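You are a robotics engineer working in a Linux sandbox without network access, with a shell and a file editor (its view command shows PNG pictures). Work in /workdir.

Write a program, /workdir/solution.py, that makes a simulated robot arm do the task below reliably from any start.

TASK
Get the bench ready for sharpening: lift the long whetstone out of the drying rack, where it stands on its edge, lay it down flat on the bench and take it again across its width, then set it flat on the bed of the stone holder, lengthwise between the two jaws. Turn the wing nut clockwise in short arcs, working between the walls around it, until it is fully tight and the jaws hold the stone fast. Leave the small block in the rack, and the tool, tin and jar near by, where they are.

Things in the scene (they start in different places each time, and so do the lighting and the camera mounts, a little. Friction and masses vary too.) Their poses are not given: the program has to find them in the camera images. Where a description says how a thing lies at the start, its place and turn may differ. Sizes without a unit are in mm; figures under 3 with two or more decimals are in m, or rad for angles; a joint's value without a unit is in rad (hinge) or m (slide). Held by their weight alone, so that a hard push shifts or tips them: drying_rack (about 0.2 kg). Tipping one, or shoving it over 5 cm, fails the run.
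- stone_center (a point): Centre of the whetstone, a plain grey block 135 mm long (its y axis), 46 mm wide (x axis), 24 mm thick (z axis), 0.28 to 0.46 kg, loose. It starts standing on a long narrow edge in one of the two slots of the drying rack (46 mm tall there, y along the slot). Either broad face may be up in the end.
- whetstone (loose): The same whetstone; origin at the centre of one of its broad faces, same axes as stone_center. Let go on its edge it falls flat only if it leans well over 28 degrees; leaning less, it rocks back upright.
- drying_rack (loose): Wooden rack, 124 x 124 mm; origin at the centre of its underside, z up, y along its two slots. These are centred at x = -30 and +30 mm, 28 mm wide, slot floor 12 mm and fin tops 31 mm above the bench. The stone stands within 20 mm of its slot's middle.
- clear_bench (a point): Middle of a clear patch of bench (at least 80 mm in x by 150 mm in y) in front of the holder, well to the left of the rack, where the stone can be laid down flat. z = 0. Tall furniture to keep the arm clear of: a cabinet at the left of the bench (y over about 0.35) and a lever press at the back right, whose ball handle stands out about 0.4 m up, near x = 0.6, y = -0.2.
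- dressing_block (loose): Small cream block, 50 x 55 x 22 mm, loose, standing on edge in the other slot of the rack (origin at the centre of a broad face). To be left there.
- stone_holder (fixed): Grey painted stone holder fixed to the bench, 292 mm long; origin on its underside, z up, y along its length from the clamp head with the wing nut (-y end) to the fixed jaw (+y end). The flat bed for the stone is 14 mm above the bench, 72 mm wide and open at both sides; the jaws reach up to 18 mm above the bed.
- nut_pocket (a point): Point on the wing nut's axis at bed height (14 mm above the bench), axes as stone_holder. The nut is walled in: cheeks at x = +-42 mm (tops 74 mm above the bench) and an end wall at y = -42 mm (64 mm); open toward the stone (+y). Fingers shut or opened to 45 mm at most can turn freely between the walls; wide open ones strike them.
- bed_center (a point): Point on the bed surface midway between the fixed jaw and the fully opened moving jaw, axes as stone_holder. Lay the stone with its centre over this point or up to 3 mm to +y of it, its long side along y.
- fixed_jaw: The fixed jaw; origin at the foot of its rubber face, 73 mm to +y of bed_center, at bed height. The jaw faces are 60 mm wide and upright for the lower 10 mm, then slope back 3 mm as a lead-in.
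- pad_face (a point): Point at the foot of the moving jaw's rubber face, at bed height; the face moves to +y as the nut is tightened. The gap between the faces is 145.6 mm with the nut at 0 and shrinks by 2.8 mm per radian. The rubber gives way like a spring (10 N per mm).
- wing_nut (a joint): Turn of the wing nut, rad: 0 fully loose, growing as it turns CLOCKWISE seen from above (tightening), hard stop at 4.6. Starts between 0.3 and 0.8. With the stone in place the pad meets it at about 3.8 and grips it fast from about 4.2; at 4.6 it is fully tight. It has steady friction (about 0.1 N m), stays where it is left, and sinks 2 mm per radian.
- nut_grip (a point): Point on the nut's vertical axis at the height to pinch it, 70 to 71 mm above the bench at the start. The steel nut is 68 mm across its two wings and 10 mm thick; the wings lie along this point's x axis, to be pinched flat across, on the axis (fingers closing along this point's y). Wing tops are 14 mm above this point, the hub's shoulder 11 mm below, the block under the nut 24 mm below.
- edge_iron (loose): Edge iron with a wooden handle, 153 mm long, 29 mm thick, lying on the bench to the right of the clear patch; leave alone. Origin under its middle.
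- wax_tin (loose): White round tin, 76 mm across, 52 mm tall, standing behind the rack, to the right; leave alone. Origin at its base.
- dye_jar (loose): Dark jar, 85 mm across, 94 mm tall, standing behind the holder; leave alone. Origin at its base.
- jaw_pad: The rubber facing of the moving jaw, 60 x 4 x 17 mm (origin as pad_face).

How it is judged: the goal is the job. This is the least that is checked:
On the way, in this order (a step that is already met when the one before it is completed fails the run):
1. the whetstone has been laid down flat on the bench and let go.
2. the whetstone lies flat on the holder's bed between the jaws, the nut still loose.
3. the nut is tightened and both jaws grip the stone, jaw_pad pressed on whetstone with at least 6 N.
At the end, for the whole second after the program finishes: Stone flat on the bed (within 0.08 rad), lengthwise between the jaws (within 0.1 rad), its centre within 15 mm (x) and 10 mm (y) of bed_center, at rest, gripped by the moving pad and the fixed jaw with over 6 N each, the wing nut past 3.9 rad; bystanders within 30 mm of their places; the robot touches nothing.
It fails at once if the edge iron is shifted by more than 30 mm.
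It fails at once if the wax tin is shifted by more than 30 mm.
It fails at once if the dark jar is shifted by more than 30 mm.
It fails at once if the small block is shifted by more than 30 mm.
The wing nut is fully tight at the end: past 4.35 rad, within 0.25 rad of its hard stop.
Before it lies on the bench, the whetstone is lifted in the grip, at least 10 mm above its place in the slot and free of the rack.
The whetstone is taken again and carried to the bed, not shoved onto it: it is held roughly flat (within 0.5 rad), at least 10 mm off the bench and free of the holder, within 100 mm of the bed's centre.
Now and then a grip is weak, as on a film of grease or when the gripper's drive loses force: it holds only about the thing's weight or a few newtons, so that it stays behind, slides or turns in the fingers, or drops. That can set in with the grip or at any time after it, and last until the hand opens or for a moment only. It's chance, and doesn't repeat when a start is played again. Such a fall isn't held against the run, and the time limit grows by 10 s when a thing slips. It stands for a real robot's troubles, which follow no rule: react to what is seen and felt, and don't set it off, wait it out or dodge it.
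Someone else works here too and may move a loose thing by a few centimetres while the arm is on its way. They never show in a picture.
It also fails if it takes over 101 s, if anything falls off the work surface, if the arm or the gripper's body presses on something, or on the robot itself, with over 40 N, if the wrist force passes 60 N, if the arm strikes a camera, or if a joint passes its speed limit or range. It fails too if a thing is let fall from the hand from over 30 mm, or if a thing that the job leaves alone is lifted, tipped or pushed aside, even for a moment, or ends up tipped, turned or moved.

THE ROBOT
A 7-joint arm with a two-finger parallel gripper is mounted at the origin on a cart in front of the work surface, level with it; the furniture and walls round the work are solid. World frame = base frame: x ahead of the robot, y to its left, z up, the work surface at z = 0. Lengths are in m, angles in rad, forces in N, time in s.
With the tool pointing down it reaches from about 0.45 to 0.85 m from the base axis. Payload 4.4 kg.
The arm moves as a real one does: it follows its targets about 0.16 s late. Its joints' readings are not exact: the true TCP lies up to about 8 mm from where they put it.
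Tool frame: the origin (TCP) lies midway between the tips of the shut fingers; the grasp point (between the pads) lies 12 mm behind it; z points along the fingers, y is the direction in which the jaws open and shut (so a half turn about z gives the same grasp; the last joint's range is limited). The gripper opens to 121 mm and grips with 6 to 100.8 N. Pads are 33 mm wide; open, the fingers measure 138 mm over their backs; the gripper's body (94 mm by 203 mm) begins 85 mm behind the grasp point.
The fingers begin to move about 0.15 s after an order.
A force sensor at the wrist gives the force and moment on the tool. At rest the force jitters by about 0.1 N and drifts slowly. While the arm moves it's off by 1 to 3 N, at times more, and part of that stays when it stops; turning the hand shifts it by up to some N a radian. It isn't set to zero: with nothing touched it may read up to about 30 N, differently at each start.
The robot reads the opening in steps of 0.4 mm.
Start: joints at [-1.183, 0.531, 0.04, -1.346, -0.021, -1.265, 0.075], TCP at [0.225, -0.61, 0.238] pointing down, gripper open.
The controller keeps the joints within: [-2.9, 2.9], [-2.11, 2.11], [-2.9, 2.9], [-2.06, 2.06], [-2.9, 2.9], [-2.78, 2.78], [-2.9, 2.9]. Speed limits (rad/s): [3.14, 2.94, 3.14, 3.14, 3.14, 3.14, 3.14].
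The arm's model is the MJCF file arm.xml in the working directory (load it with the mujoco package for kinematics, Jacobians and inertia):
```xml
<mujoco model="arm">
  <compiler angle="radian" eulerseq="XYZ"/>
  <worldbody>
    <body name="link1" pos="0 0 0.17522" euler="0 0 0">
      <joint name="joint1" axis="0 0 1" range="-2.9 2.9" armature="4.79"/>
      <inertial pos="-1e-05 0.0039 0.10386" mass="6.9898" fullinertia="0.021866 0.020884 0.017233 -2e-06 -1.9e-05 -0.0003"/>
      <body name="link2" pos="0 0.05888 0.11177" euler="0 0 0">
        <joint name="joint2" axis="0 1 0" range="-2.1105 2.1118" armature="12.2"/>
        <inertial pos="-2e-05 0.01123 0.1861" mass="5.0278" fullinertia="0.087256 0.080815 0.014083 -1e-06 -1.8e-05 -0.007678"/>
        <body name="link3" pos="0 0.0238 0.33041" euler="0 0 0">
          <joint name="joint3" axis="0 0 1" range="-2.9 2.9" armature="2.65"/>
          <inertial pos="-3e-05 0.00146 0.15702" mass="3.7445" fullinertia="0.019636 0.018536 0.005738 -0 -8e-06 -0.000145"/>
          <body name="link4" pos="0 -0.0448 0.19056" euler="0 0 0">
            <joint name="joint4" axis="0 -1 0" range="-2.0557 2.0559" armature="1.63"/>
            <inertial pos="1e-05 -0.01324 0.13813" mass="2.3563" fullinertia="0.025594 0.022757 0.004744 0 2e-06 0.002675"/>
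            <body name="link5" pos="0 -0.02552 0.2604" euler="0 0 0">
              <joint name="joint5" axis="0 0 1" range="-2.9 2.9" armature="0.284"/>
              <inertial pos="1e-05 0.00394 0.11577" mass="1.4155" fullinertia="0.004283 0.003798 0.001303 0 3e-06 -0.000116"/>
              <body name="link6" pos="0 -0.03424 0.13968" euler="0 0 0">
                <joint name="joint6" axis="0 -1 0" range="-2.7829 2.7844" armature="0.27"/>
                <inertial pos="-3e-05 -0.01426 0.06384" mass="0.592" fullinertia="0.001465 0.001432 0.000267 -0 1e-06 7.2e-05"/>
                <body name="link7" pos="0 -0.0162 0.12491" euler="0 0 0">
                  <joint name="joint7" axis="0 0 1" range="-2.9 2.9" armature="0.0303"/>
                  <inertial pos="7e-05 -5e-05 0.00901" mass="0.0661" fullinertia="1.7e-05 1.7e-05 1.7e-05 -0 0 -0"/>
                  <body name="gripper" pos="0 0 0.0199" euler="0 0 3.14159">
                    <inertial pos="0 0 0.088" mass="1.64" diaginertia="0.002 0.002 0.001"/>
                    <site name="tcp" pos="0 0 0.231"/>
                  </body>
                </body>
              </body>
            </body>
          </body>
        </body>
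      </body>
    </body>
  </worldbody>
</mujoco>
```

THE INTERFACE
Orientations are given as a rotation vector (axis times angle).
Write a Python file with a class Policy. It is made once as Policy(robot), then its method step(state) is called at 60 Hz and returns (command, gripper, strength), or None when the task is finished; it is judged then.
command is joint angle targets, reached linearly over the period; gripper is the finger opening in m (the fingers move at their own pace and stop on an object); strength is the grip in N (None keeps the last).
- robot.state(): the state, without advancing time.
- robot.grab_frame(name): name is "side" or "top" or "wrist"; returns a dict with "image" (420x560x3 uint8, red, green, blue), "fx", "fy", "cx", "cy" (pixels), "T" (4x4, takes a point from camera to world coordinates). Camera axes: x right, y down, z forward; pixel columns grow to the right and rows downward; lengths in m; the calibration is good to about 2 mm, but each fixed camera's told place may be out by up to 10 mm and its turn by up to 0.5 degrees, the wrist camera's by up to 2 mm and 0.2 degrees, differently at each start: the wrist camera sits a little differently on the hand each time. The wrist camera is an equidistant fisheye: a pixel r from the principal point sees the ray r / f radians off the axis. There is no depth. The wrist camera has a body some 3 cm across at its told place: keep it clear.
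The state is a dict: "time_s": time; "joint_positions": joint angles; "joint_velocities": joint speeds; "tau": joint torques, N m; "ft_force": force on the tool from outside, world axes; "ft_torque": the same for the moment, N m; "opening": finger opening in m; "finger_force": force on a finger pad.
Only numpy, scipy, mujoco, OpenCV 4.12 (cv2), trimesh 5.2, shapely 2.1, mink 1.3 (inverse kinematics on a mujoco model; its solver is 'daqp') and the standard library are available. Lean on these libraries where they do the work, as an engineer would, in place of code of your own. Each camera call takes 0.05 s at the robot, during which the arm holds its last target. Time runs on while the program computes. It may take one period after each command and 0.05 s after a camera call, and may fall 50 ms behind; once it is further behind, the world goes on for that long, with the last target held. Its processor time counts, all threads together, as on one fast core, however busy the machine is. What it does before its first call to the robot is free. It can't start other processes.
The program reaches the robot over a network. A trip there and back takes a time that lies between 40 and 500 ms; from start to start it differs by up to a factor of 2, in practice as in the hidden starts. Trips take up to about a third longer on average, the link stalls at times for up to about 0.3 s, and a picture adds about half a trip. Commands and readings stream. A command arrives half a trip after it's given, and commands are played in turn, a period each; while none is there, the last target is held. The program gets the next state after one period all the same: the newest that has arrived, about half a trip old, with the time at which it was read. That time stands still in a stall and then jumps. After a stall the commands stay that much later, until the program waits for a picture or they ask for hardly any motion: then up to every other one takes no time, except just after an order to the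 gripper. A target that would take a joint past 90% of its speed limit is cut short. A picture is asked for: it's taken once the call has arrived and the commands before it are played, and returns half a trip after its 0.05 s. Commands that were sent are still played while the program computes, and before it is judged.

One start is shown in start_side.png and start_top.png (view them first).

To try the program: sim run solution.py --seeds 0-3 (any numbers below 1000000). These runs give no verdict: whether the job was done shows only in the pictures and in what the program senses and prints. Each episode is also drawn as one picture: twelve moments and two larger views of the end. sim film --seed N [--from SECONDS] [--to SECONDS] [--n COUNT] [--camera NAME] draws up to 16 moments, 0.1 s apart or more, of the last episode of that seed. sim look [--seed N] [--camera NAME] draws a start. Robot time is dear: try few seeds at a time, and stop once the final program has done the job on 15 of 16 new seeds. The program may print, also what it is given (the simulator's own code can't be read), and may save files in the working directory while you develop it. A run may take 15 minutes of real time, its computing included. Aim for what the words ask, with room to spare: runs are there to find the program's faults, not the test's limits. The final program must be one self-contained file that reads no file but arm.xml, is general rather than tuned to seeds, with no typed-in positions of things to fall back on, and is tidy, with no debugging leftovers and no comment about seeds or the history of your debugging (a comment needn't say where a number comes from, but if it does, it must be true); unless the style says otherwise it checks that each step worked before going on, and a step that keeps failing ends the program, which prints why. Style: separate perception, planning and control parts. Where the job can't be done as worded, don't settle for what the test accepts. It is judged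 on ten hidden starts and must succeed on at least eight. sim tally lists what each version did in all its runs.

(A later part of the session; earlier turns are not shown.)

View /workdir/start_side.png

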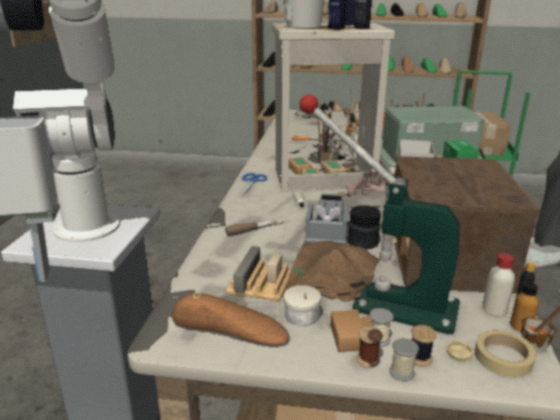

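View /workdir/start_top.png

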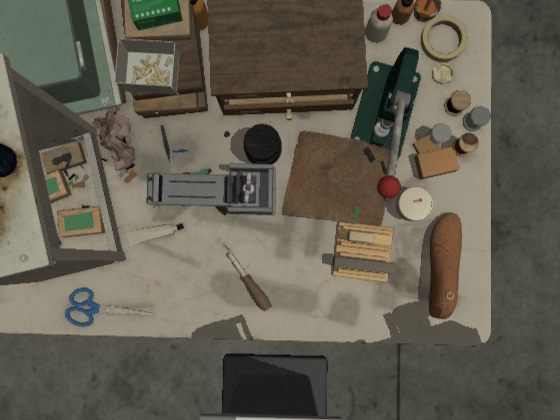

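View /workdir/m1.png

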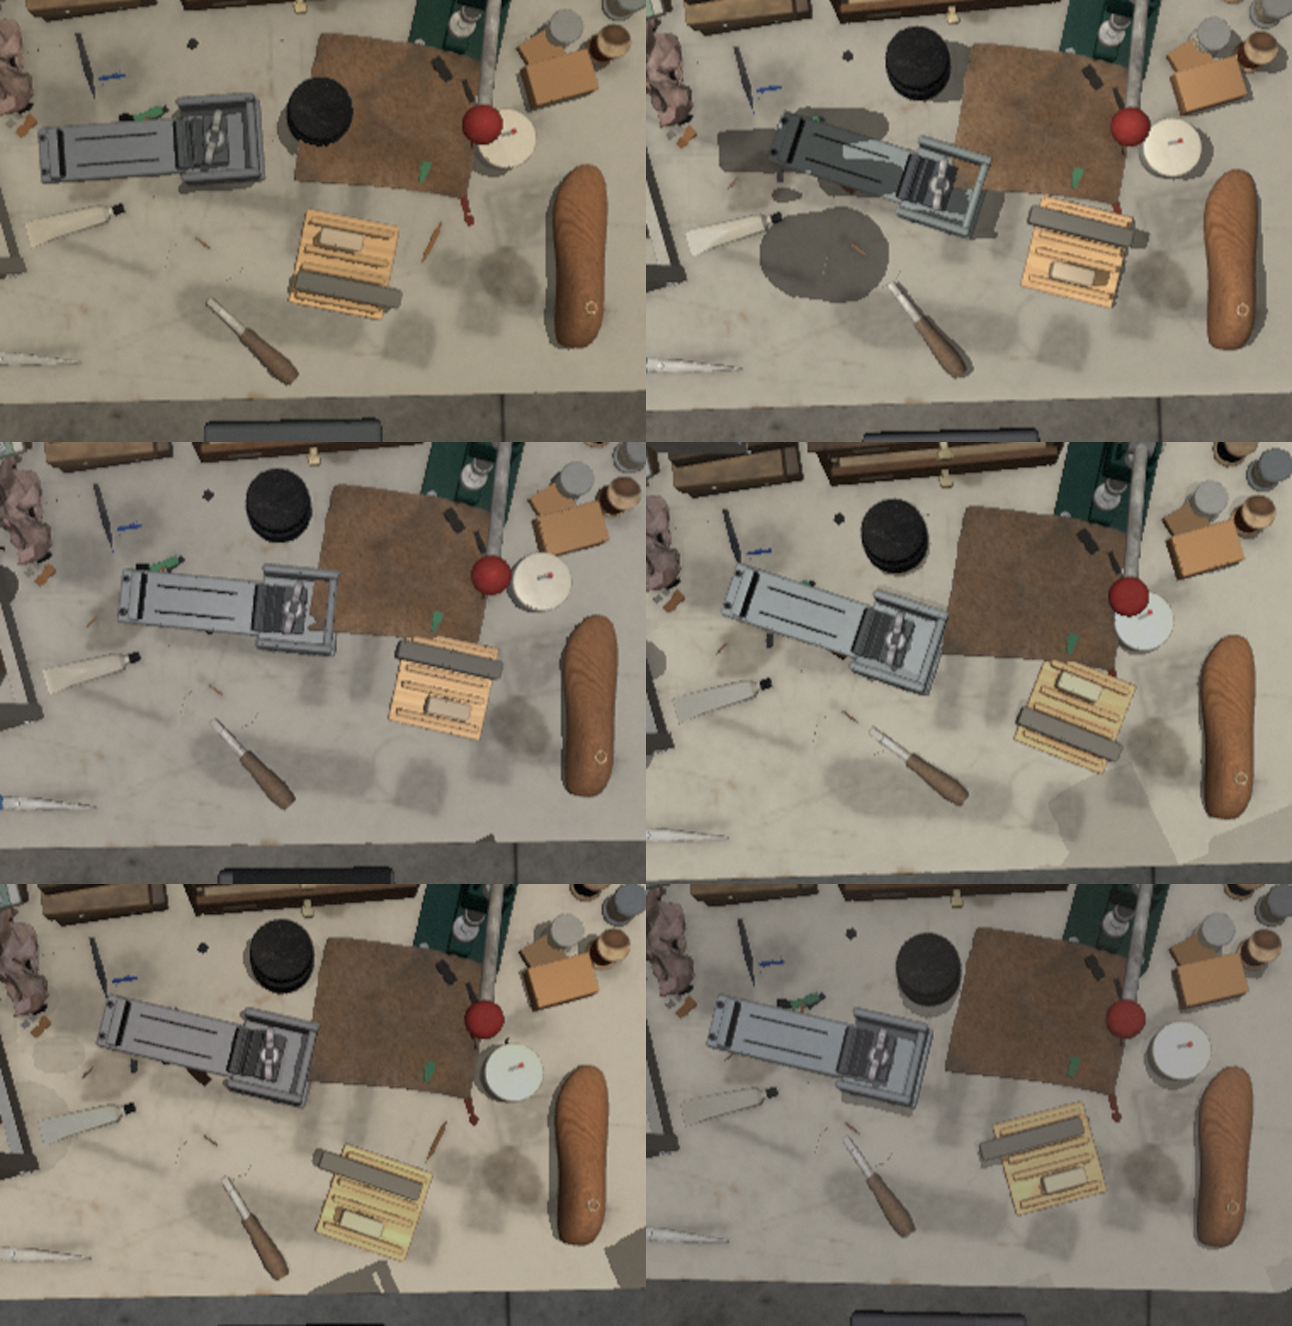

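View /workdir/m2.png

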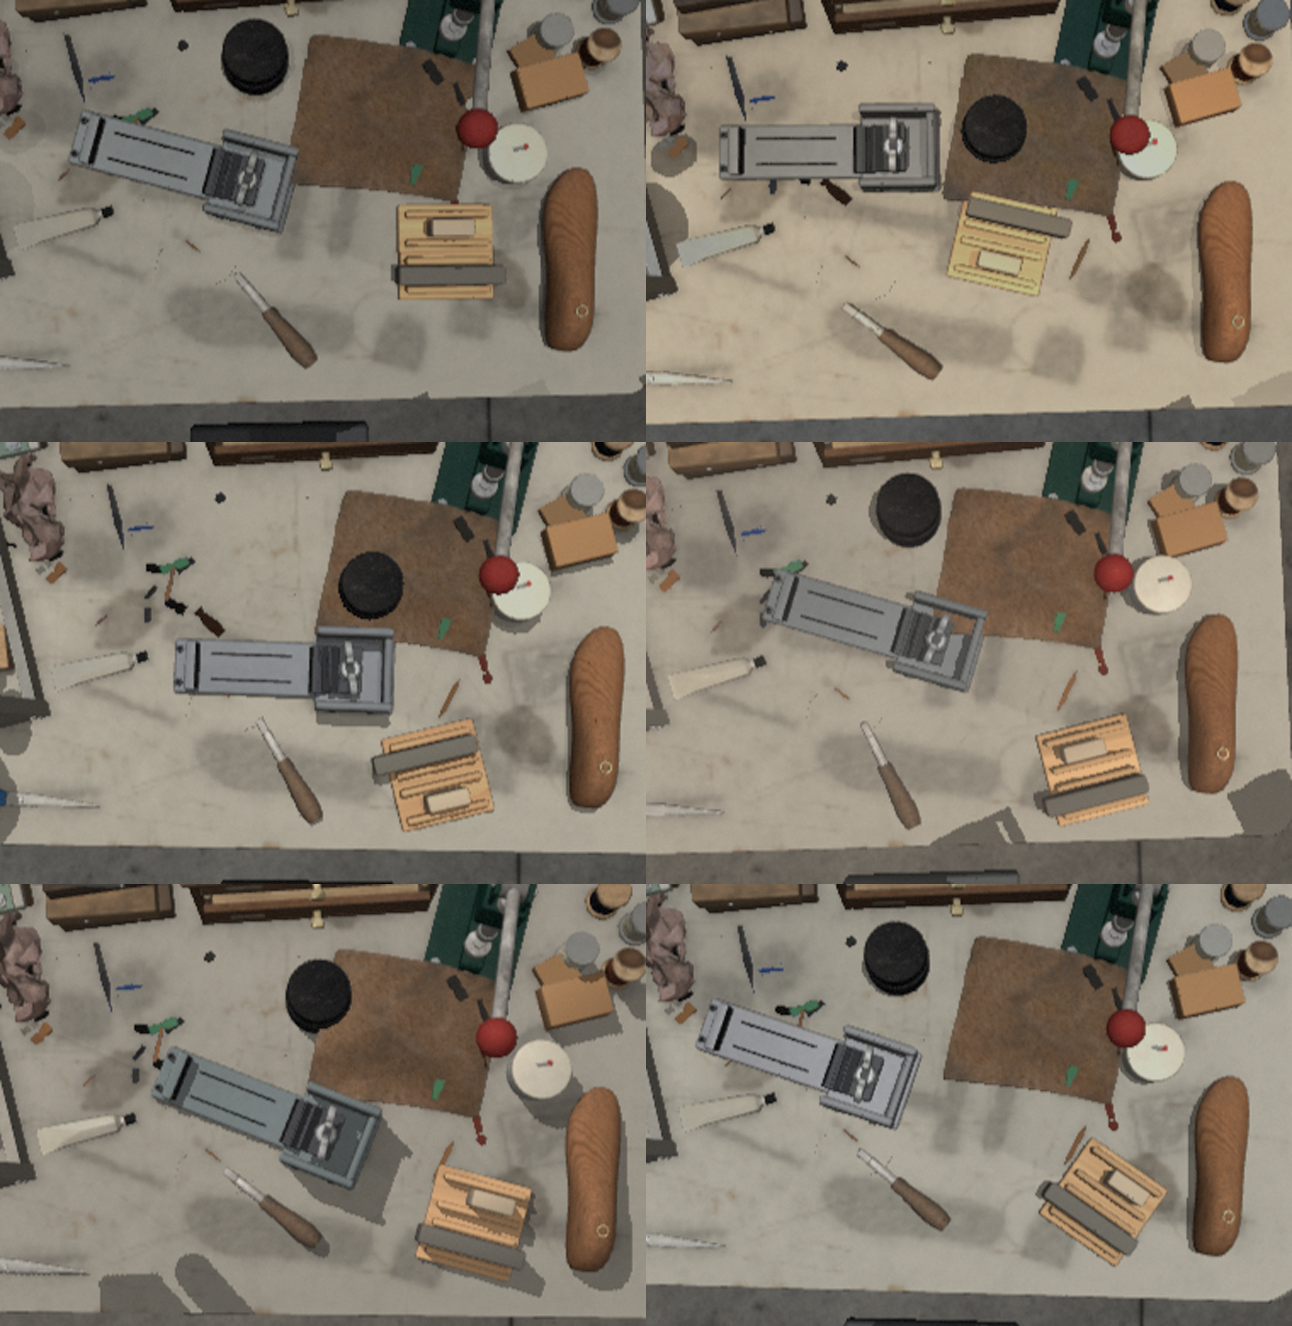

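```bash
cd /workdir; mkdir -p dev data; cat > dev/probe0.py <<'E'
import numpy as np, pickle, time
class Policy:
    def __init__(s, robot):
        s.r=robot; s.n=0; s.out={}
    def step(s, st):
        if s.n==0:
            s.q=np.array(st['joint_positions']); print(st)
            for c in ('top','side','wrist'):
                f=s.r.grab_frame(c); s.out[c]=f
                print(c,{k:v for k,v in f.items() if k!='image'}, s.r.state()['time_s'])
            s.out['state']=st
            pickle.dump(s.out,open('/workdir/data/p0.pkl','wb'))
        s.n+=1
        print(st['time_s'],end=' ')
        if s.n>20: return None
        return s.q,0.121,20
E
sim run dev/probe0.py --seeds 1
```

```text
seed 1: ran (2.34 s)
  peaks (forces smoothed over 0.04 s; joint_speed as a share of its limit): {'wrist_N': 0.05, 'joint_speed': 0.0}
  printed:
    {'time_s': 0.0, 'joint_positions': array([-1.1826977 ,  0.53188705,  0.0403701 , -1.34583778, -0.02126716,
           -1.26500314,  0.07539477]), 'joint_velocities': array([-0.00265109, -0.00010666,  0.00315162,  0.00252827,  0.00191355,
            0.0026129 ,  0.00130005]), 'tau': array([-1.24009421e-02, -4.61478998e+01, -2.19470262e+00,  1.82223906e+01,
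           -1.03541710e+00,  1.25680783e-02,  1.37088587e-02]), 'ft_force': array([ 0.82967675, -5.28561254, -2.3980607 ]), 'ft_torque': array([ 0.01712752, -0.01068946,  0.01216923]), 'finger_force': 0.0, 'opening': 0.12111}
    top {'fx': 620.5554766345412, 'fy': 620.5554766345412, 'cx': 278.363635401247, 'cy': 214.9166140232295, 'T': array([[-0.01916179, -0.99910174,  0.03779603,  0.5025121 ],
           [-0.99981137,  0.01902814, -0.00389274, -0.00579724],
           [ 0.00317006, -0.03786349, -0.99927789,  1.37851384],
           [ 0.        ,  0.        ,  0.        ,  1.        ]])} 0.15
    side {'fx': 518.0428689164328, 'fy': 518.0428689164328, 'cx': 285.9140433181458, 'cy': 216.1538367727291, 'T': array([[ 0.99085292,  0.05202626, -0.12451405,  0.73471191],
           [ 0.13442735, -0.46137347,  0.87696283, -1.18642978],
           [-0.01182239, -0.88567928, -0.464147  ,  0.66494786],
           [ 0.        ,  0.        ,  0.        ,  1.        ]])} 0.3667
    wrist {'fx': 325.19226210127806, 'fy': 325.19226210127806, 'cx': 274.38501964228834, 'cy': 207.71870073541155, 'T': array([[-9.37923071e-01, -3.35949982e-01, -8.62433917e-02,
             2.33115581e-01],
           [-3.46843061e-01,  9.08788660e-01,  2.31954873e-01,
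            -6.93254934e-01],
           [ 4.51780770e-04,  2.47468749e-01, -9.68895771e-01,
             4.48608499e-01],
           [ 0.00000000e+00,  0.00000000e+00,  0.00000000e+00,
             1.00000000e+00]])} 0.575
    0.0 0.5917 0.6083 0.65 0.6667 0.6833 0.6917 0.7083 0.725 0.75 0.7667 0.775 0.7917 0.8167 0.8333 0.8417 0.85 0.8667 0.8917 0.9083 0.925 
seed 1 drawn, picture: /workdir/pics/film_1_1.png
1 run
```

```bash
cd /workdir; cat > dev/a.py <<'E'
import pickle,numpy as np,mujoco,cv2
np.set_printoptions(precision=4,suppress=True)
d=pickle.load(open('data/p0.pkl','rb'))
m=mujoco.MjModel.from_xml_path('arm.xml');D=mujoco.MjData(m)
D.qpos[:]=d['state']['joint_positions'];mujoco.mj_forward(m,D)
T=np.eye(4);T[:3,:3]=D.site_xmat[0].reshape(3,3);T[:3,3]=D.site_xpos[0]
print(T);print(np.linalg.inv(T)@d['wrist']['T'])
f=d['top']
res=0.001
X,Y=np.meshgrid(np.arange(0.9,0.25,-res),np.arange(0.5,-0.5,-res),indexing='ij')
P=np.stack([X,Y,0*X],-1); C=(P-f['T'][:3,3])@f['T'][:3,:3]
u=(f['fx']*C[...,0]/C[...,2]+f['cx']).astype('f4');v=(f['fy']*C[...,1]/C[...,2]+f['cy']).astype('f4')
im=cv2.remap(f['image'][...,::-1].copy(),u,v,cv2.INTER_CUBIC)
for x in np.arange(0.3,0.9,0.1):
    r=int((0.9-x)/res);cv2.line(im,(0,r),(1000,r),(0,255,255),1);cv2.putText(im,f'{x:.1f}',(0,r),0,0.5,(0,0,255))
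for y in np.arange(-0.4,0.5,0.1):
    c=int((0.5-y)/res);cv2.line(im,(c,0),(c,1000),(0,255,255),1);cv2.putText(im,f'{y:.1f}',(c,15),0,0.5,(0,0,255))
cv2.imwrite('o.png',im)
E
python dev/a.py
```

View /workdir/o.png

```text
[[ 0.3466 -0.938  -0.0001  0.2253]
 [-0.938  -0.3466  0.0007 -0.6097]
 [-0.0007 -0.0001 -1.      0.238 ]
 [ 0.      0.      0.      1.    ]]
[[ 0.0003 -0.9691 -0.2468  0.081 ]
 [ 1.      0.0001  0.0006  0.0216]
 [-0.0006 -0.2468  0.9691 -0.2107]
 [ 0.      0.      0.      1.    ]]
```

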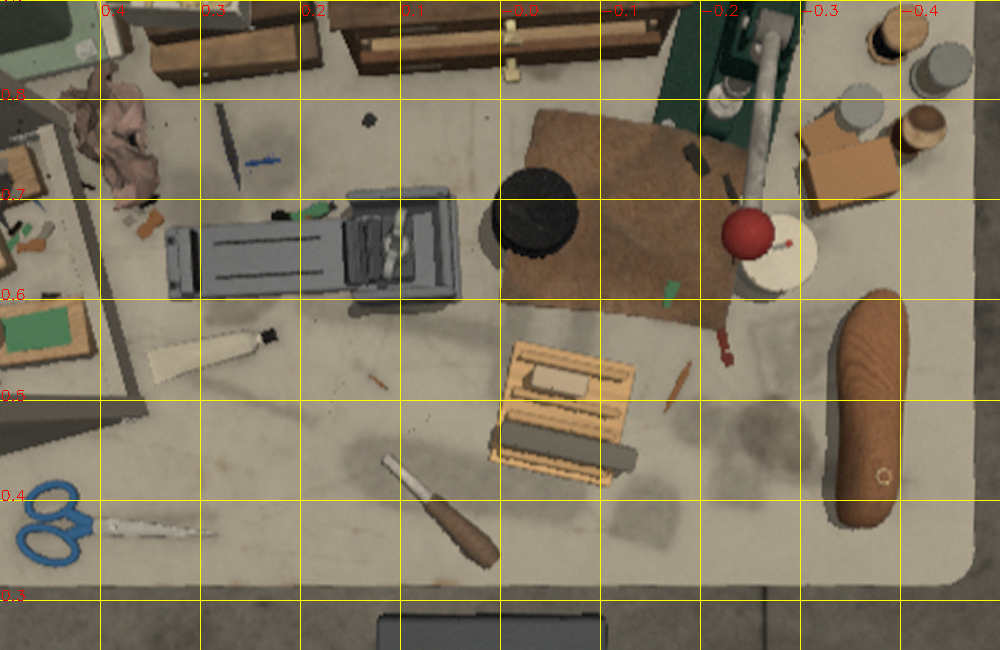

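```bash
cd /workdir; cat > dev/kin.py <<'E'
import numpy as np,mujoco
from scipy.optimize import least_squares
from scipy.spatial.transform import Rotation as Rot
np.set_printoptions(precision=3,suppress=True,linewidth=150)
m=mujoco.MjModel.from_xml_path('/workdir/arm.xml');D=mujoco.MjData(m)
lim=np.array([2.9,2.11,2.9,2.06,2.9,2.78,2.9])-0.03
q0=np.array([-1.183, 0.531, 0.04, -1.346, -0.021, -1.265, 0.075])
def fk(q):
    D.qpos[:]=q;mujoco.mj_kinematics(m,D)
    T=np.eye(4);T[:3,:3]=D.site_xmat[0].reshape(3,3);T[:3,3]=D.site_xpos[0];return T
def down(yaw):
    return Rot.from_euler('z',yaw).as_matrix()@np.diag([1.,-1,-1])
def ik(p,R,qs):
    def f(q):
        T=fk(q);return np.r_[T[:3,3]-p,0.3*Rot.from_matrix(T[:3,:3]@R.T).as_rotvec(),1e-3*q[2],1e-4*(q-qs)]
    r=least_squares(f,np.clip(qs,-lim+1e-3,lim-1e-3),bounds=(-lim,lim));return r.x,np.linalg.norm(r.fun[:6])
if __name__=='__main__':
    qs=np.array([0,0.3,0,-1.8,0,-1.0,0])
    for yaw in (np.pi/2,-np.pi/2,0,np.pi):
        print(yaw,ik([0.5,0,0.05],down(yaw),qs))
    for x in (0.36,0.38,0.40,0.42,0.44,0.46,0.48):
        for z in (0.012,0.04,0.1,0.2):
            print(x,z,*ik([x,0,z],down(-np.pi/2),qs))
    for name,ax in (('away',[0,1,0]),('toward',[0,-1,0]),('wrist to -y',[1,0,0]),('wrist to +y',[-1,0,0])):
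        for p in ([0.42,0.22,0.025],[0.47,0.22,0.025]):
            yaw=-np.pi/2 if ax[1] else 0
            R=Rot.from_rotvec(np.array(ax)*np.pi/4).as_matrix()@down(yaw)
            print(name,p,R[:,2],*ik(p,R,qs))
E
python dev/kin.py
```

```text
1.5707963267948966 (array([ 0.068,  0.506,  0.011, -1.977, -0.009, -0.658, -1.486]), np.float64(1.1337530640653219e-07))
-1.5707963267948966 (array([ 0.085,  0.511, -0.012, -1.971,  0.01 , -0.66 ,  1.638]), np.float64(1.3593249065126993e-07))
0 (array([ 0.076,  0.508, -0.   , -1.974,  0.   , -0.659,  0.076]), np.float64(2.6907029710043166e-08))
3.141592653589793 (array([-0.114,  0.475,  0.257, -2.03 , -0.193, -0.666, -2.87 ]), np.float64(0.0027191809067757906))
0.36 0.012 [ 0.739  1.378 -1.475 -2.03   1.4   -1.414  0.307] 0.01607332833582124
0.36 0.04 [ 0.754  1.316 -1.499 -2.03   1.344 -1.405  0.327] 0.011602594073770511
0.36 0.1 [ 0.845  0.938 -1.328 -2.03   1.054 -1.12   0.587] 7.42692017222005e-05
0.36 0.2 [ 0.637  0.188 -0.585 -2.03   0.127 -0.958  1.558] 1.4566233945349454e-05
0.38 0.012 [ 0.742  1.364 -1.462 -2.03   1.422 -1.386  0.308] 0.003386620401692784
0.38 0.04 [ 0.774  1.109 -1.303 -2.03   1.242 -1.149  0.449] 0.00010686217304819682
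0.38 0.1 [ 0.753  0.622 -0.939 -2.03   0.685 -0.838  0.987] 2.1331210677513842e-05
0.38 0.2 [ 0.388  0.159 -0.318 -2.03   0.061 -0.961  1.609] 7.262995536193052e-06
0.4 0.012 [ 0.665  0.867 -0.926 -2.03   1.017 -0.799  0.68 ] 2.559659896885515e-05
0.4 0.04 [ 0.656  0.748 -0.859 -2.03   0.841 -0.762  0.843] 1.935677241059667e-05
0.4 0.1 [ 0.602  0.501 -0.68  -2.03   0.453 -0.762  1.218] 1.3120120354894897e-05
0.4 0.2 [ 0.159  0.146 -0.071 -2.03   0.013 -0.966  1.652] 1.536960897107771e-06
0.42 0.012 [ 0.528  0.714 -0.65  -2.03   0.725 -0.64   0.959] 1.1619919049638107e-05
0.42 0.04 [ 0.518  0.629 -0.61  -2.03   0.583 -0.659  1.094] 1.0597952185984645e-05
0.42 0.1 [ 0.436  0.434 -0.449 -2.03   0.275 -0.735  1.388] 8.199265818914202e-06
0.42 0.2 [ 0.094  0.169 -0.004 -1.998  0.001 -0.974  1.661] 1.1457013145353513e-07
0.44 0.012 [ 0.396  0.638 -0.44  -2.03   0.485 -0.576  1.189] 6.658631181777517e-06
0.44 0.04 [ 0.385  0.568 -0.412 -2.027  0.38  -0.62   1.288] 6.503583338202418e-06
0.44 0.1 [ 0.27   0.397 -0.235 -2.028  0.135 -0.731  1.522] 4.198197143929815e-06
0.44 0.2 [ 0.091  0.204 -0.005 -1.953  0.001 -0.984  1.656] 1.1227418865657841e-07
0.46 0.012 [ 0.269  0.594 -0.257 -2.028  0.276 -0.551  1.388] 3.649945273184326e-06
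0.46 0.04 [ 0.236  0.525 -0.206 -2.03   0.182 -0.604  1.477] 3.1472950214018366e-06
0.46 0.1 [ 0.106  0.378 -0.03  -2.026  0.016 -0.738  1.637] 4.515183889475119e-07
0.46 0.2 [ 0.087  0.238 -0.005 -1.907  0.001 -0.996  1.652] 1.0770187515888861e-07
0.48 0.012 [ 0.132  0.566 -0.072 -2.03   0.074 -0.548  1.579] 9.294605328473192e-07
0.48 0.04 [ 0.107  0.508 -0.037 -2.023  0.032 -0.611  1.62 ] 4.678923679561196e-07
0.48 0.1 [ 0.086  0.403 -0.009 -1.981  0.005 -0.758  1.645] 1.2563577695044345e-07
0.48 0.2 [ 0.083  0.273 -0.005 -1.86   0.002 -1.009  1.649] 1.03875940688433e-07
away [0.42, 0.22, 0.025] [-0.707  0.    -0.707] [ 0.363  0.99  -0.003 -1.332  0.254 -1.572  1.83 ] 1.0398709579457116e-07
away [0.47, 0.22, 0.025] [-0.707  0.    -0.707] [ 0.339  1.062 -0.002 -1.155  0.24  -1.678  1.839] 1.215829861759376e-07
toward [0.42, 0.22, 0.025] [ 0.707  0.    -0.707] [ 1.718  1.528 -1.41  -2.03   1.626 -0.699  1.324] 0.08131837400301248
toward [0.47, 0.22, 0.025] [ 0.707  0.    -0.707] [ 1.579  1.448 -1.369 -2.03   1.789 -0.657  1.051] 0.06256323271470779
wrist to -y [0.42, 0.22, 0.025] [ 0.     0.707 -0.707] [ 0.246  0.847 -0.488 -2.03   1.36  -1.19  -1.255] 1.447931447369561e-05
wrist to -y [0.47, 0.22, 0.025] [ 0.     0.707 -0.707] [-0.082  0.732  0.008 -1.985  1.117 -0.895 -1.016] 1.4379740227080112e-07
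wrist to +y [0.42, 0.22, 0.025] [ 0.    -0.707 -0.707] [ 0.911  0.892 -0.004 -1.677 -0.47  -1.274  1.213] 7.682956405512056e-08
wrist to +y [0.47, 0.22, 0.025] [ 0.    -0.707 -0.707] [ 0.851  0.932 -0.004 -1.574 -0.502 -1.313  1.151] 7.317602430314936e-08
```

```bash
cd /workdir; cat > dev/probe1.py <<'E'
import numpy as np, pickle, mujoco, mink
from scipy.spatial.transform import Rotation as Rot
def down(yaw): return Rot.from_euler('z',yaw).as_matrix()@np.diag([1.,-1,-1])
class Policy:
    def __init__(s, robot):
        s.r=robot
        s.m=mujoco.MjModel.from_xml_path('arm.xml'); s.c=mink.Configuration(s.m)
        s.t=mink.FrameTask('tcp','site',1.0,0.3,lm_damping=1e-3)
        s.p=mink.PostureTask(s.m,cost=np.array([0,0,1e-2,0,0,0,0]))
        s.lim=[mink.ConfigurationLimit(s.m,min_distance_from_limits=0.04)]
        s.frames=[];s.log=[];s.g=s.run();s.open=0.121;s.F=20
    def ik(s,p,R,j3):
        s.c.update(s.q); s.t.set_target(mink.SE3.from_rotation_and_translation(mink.SO3.from_matrix(R),np.array(p)))
        t=np.zeros(7);t[2]=j3;s.p.set_target(t)
        for i in range(3):
            s.c.integrate_inplace(mink.solve_ik(s.c,[s.t,s.p],1.0,'daqp',damping=1e-7,limits=s.lim),1.0)
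        return s.c.q.copy()
    def move(s,p,yaw,T,j3=-0.6,tilt=(0,0,0),lin=False,stop=None):
        a=s.x.copy();b=np.r_[p,yaw,j3,tilt];n=int(T*60)
        for i in range(1,n+1):
            u=i/n
            if not lin:u=u**3*(10-15*u+6*u*u)
            s.x=a+(b-a)*u
            s.q=s.ik(s.x[:3],Rot.from_rotvec(s.x[5:]).as_matrix()@down(s.x[3]),s.x[4]);yield
            if stop and stop(): return
    def wait(s,T):
        for i in range(int(T*60)):yield
    def shot(s,cams=('wrist',)):
        yield from s.wait(0.4)
        for c in cams:
            f=s.r.grab_frame(c);f['name']=c;f['state']=s.r.state();f['cmd']=s.q.copy();s.frames.append(f)
        yield
    def run(s):
        s.q=np.array(s.st['joint_positions']);s.x=np.r_[0.2253,-0.6097,0.238,np.arctan2(-0.938,0.3466),0.04,0,0,0]
        yield from s.shot(('top','side'))
        H=np.pi/2
        yield from s.move([0.42,-0.25,0.2],-H,1.6,j3=-0.4)
        yield from s.move([0.46,-0.06,0.14],-H,1.2);yield from s.shot(('wrist','side'))
        yield from s.move([0.45,-0.06,0.085],-H,1.0);yield from s.shot()
        yield from s.move([0.45,0.2,0.14],-H,1.4);yield from s.shot(('wrist','side','top'))
        yield from s.move([0.635,0.22,0.16],-H,1.4);yield from s.shot(('wrist','side'))
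        yield from s.move([0.635,0.22,0.06],-H,1.0);yield from s.shot()
        s.open=0.04
        yield from s.move([0.635,0.22,0.11],-H,0.7)
        yield from s.move([0.64,0.1,0.11],-H,1.0);yield from s.shot()
        yield from s.move([0.64,0.1,0.11],0,1.4);yield from s.shot()
        yield from s.move([0.64,0.1,0.11],H,1.4);yield from s.shot()
        yield from s.move([0.64,0.2,0.11],H,1.0);yield from s.shot()
        yield from s.move([0.55,0.18,0.12],0,1.5,tilt=(0,-0.35,0));yield from s.shot()
        yield from s.move([0.62,0.13,0.13],-H,1.8,tilt=(0,0.7,0));yield from s.shot(('wrist','side'))
        s.open=0.0
        yield from s.move([0.45,0.2,0.10],-H,1.8)
        yield from s.move([0.45,0.2,0.014],-H,1.2);yield from s.shot()
        f0=s.st['ft_force'][2]
        yield from s.move([0.45,0.2,-0.012],-H,5.2,lin=True,stop=lambda:s.st['ft_force'][2]-f0>5)
        yield from s.wait(1.0); yield from s.shot()
        yield from s.move([0.45,0.2,0.1],-H,1.2)
        pickle.dump((s.frames,s.log),open('/workdir/data/p1.pkl','wb'))
    def step(s, st):
        s.st=st
        try: next(s.g)
        except StopIteration: return None
        s.log.append((st,s.q.copy(),s.open))
        return s.q,s.open,s.F
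E
sim run dev/probe1.py --seeds 1
```

```text
seed 1: ran (36.78 s, 0.21 s of it while the program computed)
  peaks (forces smoothed over 0.04 s; joint_speed as a share of its limit): {'wrist_N': 23.64, 'joint_speed': 0.65}
seed 1 drawn, picture: /workdir/pics/film_2_1.png
1 run
```

View /workdir/pics/film_2_1.png

```bash
cd /workdir; cat > dev/b.py <<'E'
import pickle,sys;sys.path.insert(0,'dev')
from kin import *
import cv2
fr,log=pickle.load(open('data/p1.pkl','rb'))
W=[]
for i,f in enumerate(fr):
    T=fk(f['state']['joint_positions'])
    if f['name']=='wrist':
        E=np.linalg.inv(T)@f['T'];print(i,T[:3,3],(fk(f['cmd'])[:3,3]-T[:3,3])*1e3,E[:3,3]*1e3,f['state']['ft_force'],f['state']['ft_torque']);W.append(f['image'][...,::-1])
    cv2.imwrite(f'data/p1_{i}.png',f['image'][...,::-1])
print(len(W))
cv2.imwrite('o.png',np.vstack([np.hstack(W[i:i+3]) for i in (0,3,6,9)]))
cv2.imwrite('o2.png',np.vstack([np.hstack([f['image'][...,::-1] for f in fr if f['name']=='side'][i:i+2]) for i in (1,3)]))
for st,q,o in log[-260:-60:4]:
    print(round(st['time_s'],3),(fk(q)[2,3]*1e3).round(2),(fk(st['joint_positions'])[2,3]*1e3).round(2),st['ft_force'],st['opening'],st['finger_force'])
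E
python dev/b.py
```

View /workdir/o.png

View /workdir/o2.png

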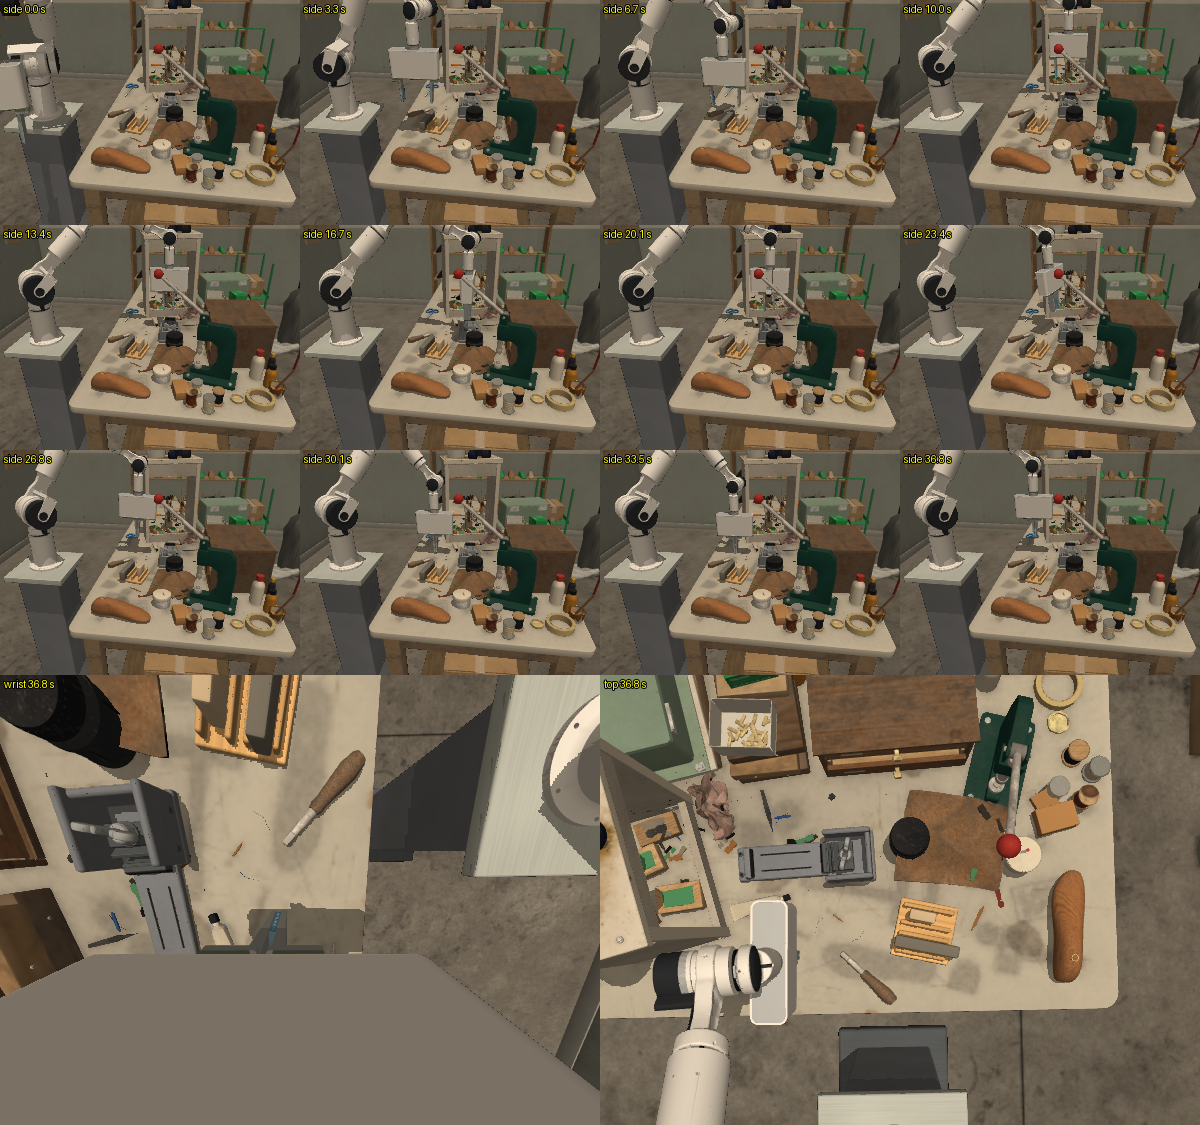

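```text
2 [ 0.46  -0.061  0.14 ] [ 0.398  0.666 -0.08 ] [  81.077   21.631 -210.692] [ 0.665 -5.425 -2.573] [0.001 0.002 0.043]
4 [ 0.45  -0.06   0.085] [-0.134  0.029 -0.228] [  80.979   21.567 -210.659] [ 0.518 -5.411 -2.072] [0.007 0.016 0.032]
5 [0.45  0.199 0.14 ] [-0.183  0.727 -0.044] [  81.028   21.67  -210.609] [ 0.781 -5.574 -2.256] [-0.009  0.004  0.035]
8 [0.635 0.22  0.16 ] [ 0.196 -0.275 -0.102] [  81.014   21.653 -210.597] [ 0.664 -5.347 -2.521] [ 0.003 -0.001  0.029]
10 [0.635 0.22  0.06 ] [-0.143 -0.19  -0.401] [  80.941   21.57  -210.661] [ 0.709 -5.502 -2.234] [-0.001  0.018  0.04 ]
11 [0.64 0.1  0.11] [ 0.022 -0.224  0.087] [  80.943   21.583 -210.614] [ 0.589 -5.383 -2.517] [0.018 0.01  0.03 ]
12 [0.64 0.1  0.11] [ 0.046 -0.235  0.019] [  80.959   21.622 -210.646] [ 1.148 -4.341 -2.492] [ 0.005  0.037 -0.066]
13 [0.64 0.1  0.11] [0.001 0.033 0.018] [  80.981   21.606 -210.644] [ 0.237 -4.087 -2.337] [-0.024  0.035 -0.03 ]
14 [0.64 0.2  0.11] [-0.085  0.463 -0.147] [  80.95    21.579 -210.614] [ 0.453 -4.151 -2.275] [-0.025  0.031 -0.035]
15 [0.55 0.18 0.12] [-0.091  0.151  0.167] [  81.027   21.554 -210.643] [ 1.026 -4.562 -2.114] [ 0.018  0.609 -0.072]
16 [0.62  0.131 0.13 ] [ 0.04  -0.528 -0.494] [  81.034   21.565 -210.558] [ 0.932 -5.26  -2.633] [ 0.026 -1.075  0.056]
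18 [0.45  0.2   0.014] [-0.127 -0.29  -0.338] [  80.952   21.573 -210.7  ] [ 0.457 -5.513 -2.137] [-0.007  0.014  0.044]
19 [ 0.45   0.2   -0.003] [-0.025  0.029 -1.264] [  80.962   21.59  -210.639] [-5.082 -4.458 20.894] [0.24  1.501 0.028]
13
30.7 4.25 5.66 [ 0.649 -5.169 -2.239] 0.000367 0.0
30.75 3.92 5.41 [ 0.375 -5.29  -2.295] 0.000367 0.0
30.825 3.58 5.03 [ 0.726 -5.313 -2.231] 0.000367 0.0
30.9 3.25 4.65 [ 0.698 -5.407 -1.992] 0.000367 0.0
30.958 2.92 4.37 [ 0.938 -5.355 -2.441] 0.000367 0.0
31.017 2.58 4.06 [ 0.706 -5.456 -2.341] 0.000367 0.0
31.1 2.25 3.65 [ 1.045 -5.361 -2.324] 0.000367 0.0
31.167 1.92 3.32 [ 0.692 -5.271 -2.111] 0.000367 0.0
31.225 1.58 3.03 [ 0.782 -5.261 -1.982] 0.000367 0.0
31.3 1.25 2.65 [ 0.765 -5.309 -2.004] 0.000367 0.0
31.358 0.92 2.35 [ 0.63  -5.427 -1.859] 0.000367 0.0
31.425 0.58 2.02 [ 0.609 -5.502 -1.751] 0.000367 0.0
31.467 0.25 1.83 [ 0.584 -5.324 -2.122] 0.000367 0.0
31.567 -0.08 1.32 [ 0.712 -5.434 -2.159] 0.000367 0.0
31.633 -0.42 0.99 [ 0.794 -5.31  -2.197] 0.000367 0.0
31.683 -0.75 0.74 [ 0.606 -5.497 -2.23 ] 0.000367 0.0
31.758 -1.08 0.36 [ 0.714 -5.325 -1.981] 0.000367 0.0
31.833 -1.42 -0.01 [ 0.508 -5.2   -2.032] 0.000367 0.0
31.892 -1.75 -0.3 [ 0.666 -5.311 -2.216] 0.000367 0.0
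31.958 -2.08 -0.65 [ 0.485 -5.171 -2.148] 0.000367 0.0
32.017 -2.42 -0.94 [ 0.455 -5.303 -2.22 ] 0.000367 0.0
32.1 -2.75 -1.34 [ 0.503 -5.301 -2.404] 0.000367 0.0
32.158 -3.08 -1.64 [ 0.526 -5.491 -2.253] 0.000367 0.0
32.217 -3.42 -1.93 [ 0.305 -5.475 -2.114] 0.000367 0.0
32.292 -3.75 -2.3 [ 0.655 -5.459 -1.963] 0.000367 0.0
32.35 -4.08 -2.6 [ 0.454 -5.3   -1.957] 0.000367 0.0
32.425 -4.25 -2.89 [-0.406 -4.908  7.119] 0.000367 4.785682663386979
32.492 -4.25 -2.92 [-1.836 -4.7   10.495] 0.000367 6.283777484195525
32.567 -4.25 -2.96 [-3.505 -4.496 16.753] 0.000367 9.397001411322696
32.617 -4.25 -2.98 [-4.707 -4.064 19.904] 0.000367 11.027769935108154
32.692 -4.25 -2.99 [-4.998 -4.248 20.693] 0.000367 11.394656153618143
32.767 -4.25 -2.98 [-5.194 -4.109 20.866] 0.000367 11.446628009248343
32.825 -4.25 -2.98 [-5.038 -4.365 20.917] 0.000367 11.439150527596667
32.9 -4.25 -2.99 [-5.144 -4.204 20.745] 0.000367 11.440283038563166
32.958 -4.25 -2.97 [-5.189 -4.278 20.763] 0.000367 11.436903241042273
33.025 -4.25 -2.98 [-5.07  -4.274 20.754] 0.000367 11.431575077939442
33.092 -4.25 -2.98 [-5.177 -4.406 20.797] 0.000367 11.43311124765205
33.167 -4.25 -2.98 [-5.149 -4.399 20.918] 0.000367 11.43014449058569
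33.225 -4.25 -2.99 [-5.252 -4.398 20.928] 0.000367 11.432105423002668
33.292 -4.25 -2.99 [-5.179 -4.365 20.926] 0.000367 11.434197168302944
33.358 -4.25 -2.99 [-5.257 -4.257 21.006] 0.000367 11.437272240096945
33.417 -4.25 -2.97 [-5.195 -4.337 20.806] 0.000367 11.43000225832452
33.483 -4.25 -2.98 [-5.183 -4.48  20.818] 0.000367 11.4379235558863
33.55 -4.25 -2.98 [-5.086 -4.163 20.871] 0.000367 11.443481847455814
33.633 -4.25 -2.98 [-5.166 -4.52  20.879] 0.000367 11.437823078238125
33.692 -4.25 -2.97 [-5.169 -4.307 20.749] 0.000367 11.438951518013027
33.767 -4.25 -2.99 [-5.115 -4.246 20.872] 0.000367 11.43600012834213
34.025 -4.25 -2.99 [-5.142 -4.363 20.716] 0.000367 11.436929059302656
34.1 -3.94 -2.98 [-5.279 -4.234 20.756] 0.000367 11.433046562725622
34.15 -2.58 -2.99 [-5.171 -4.307 20.687] 0.000367 11.428633826220675
```

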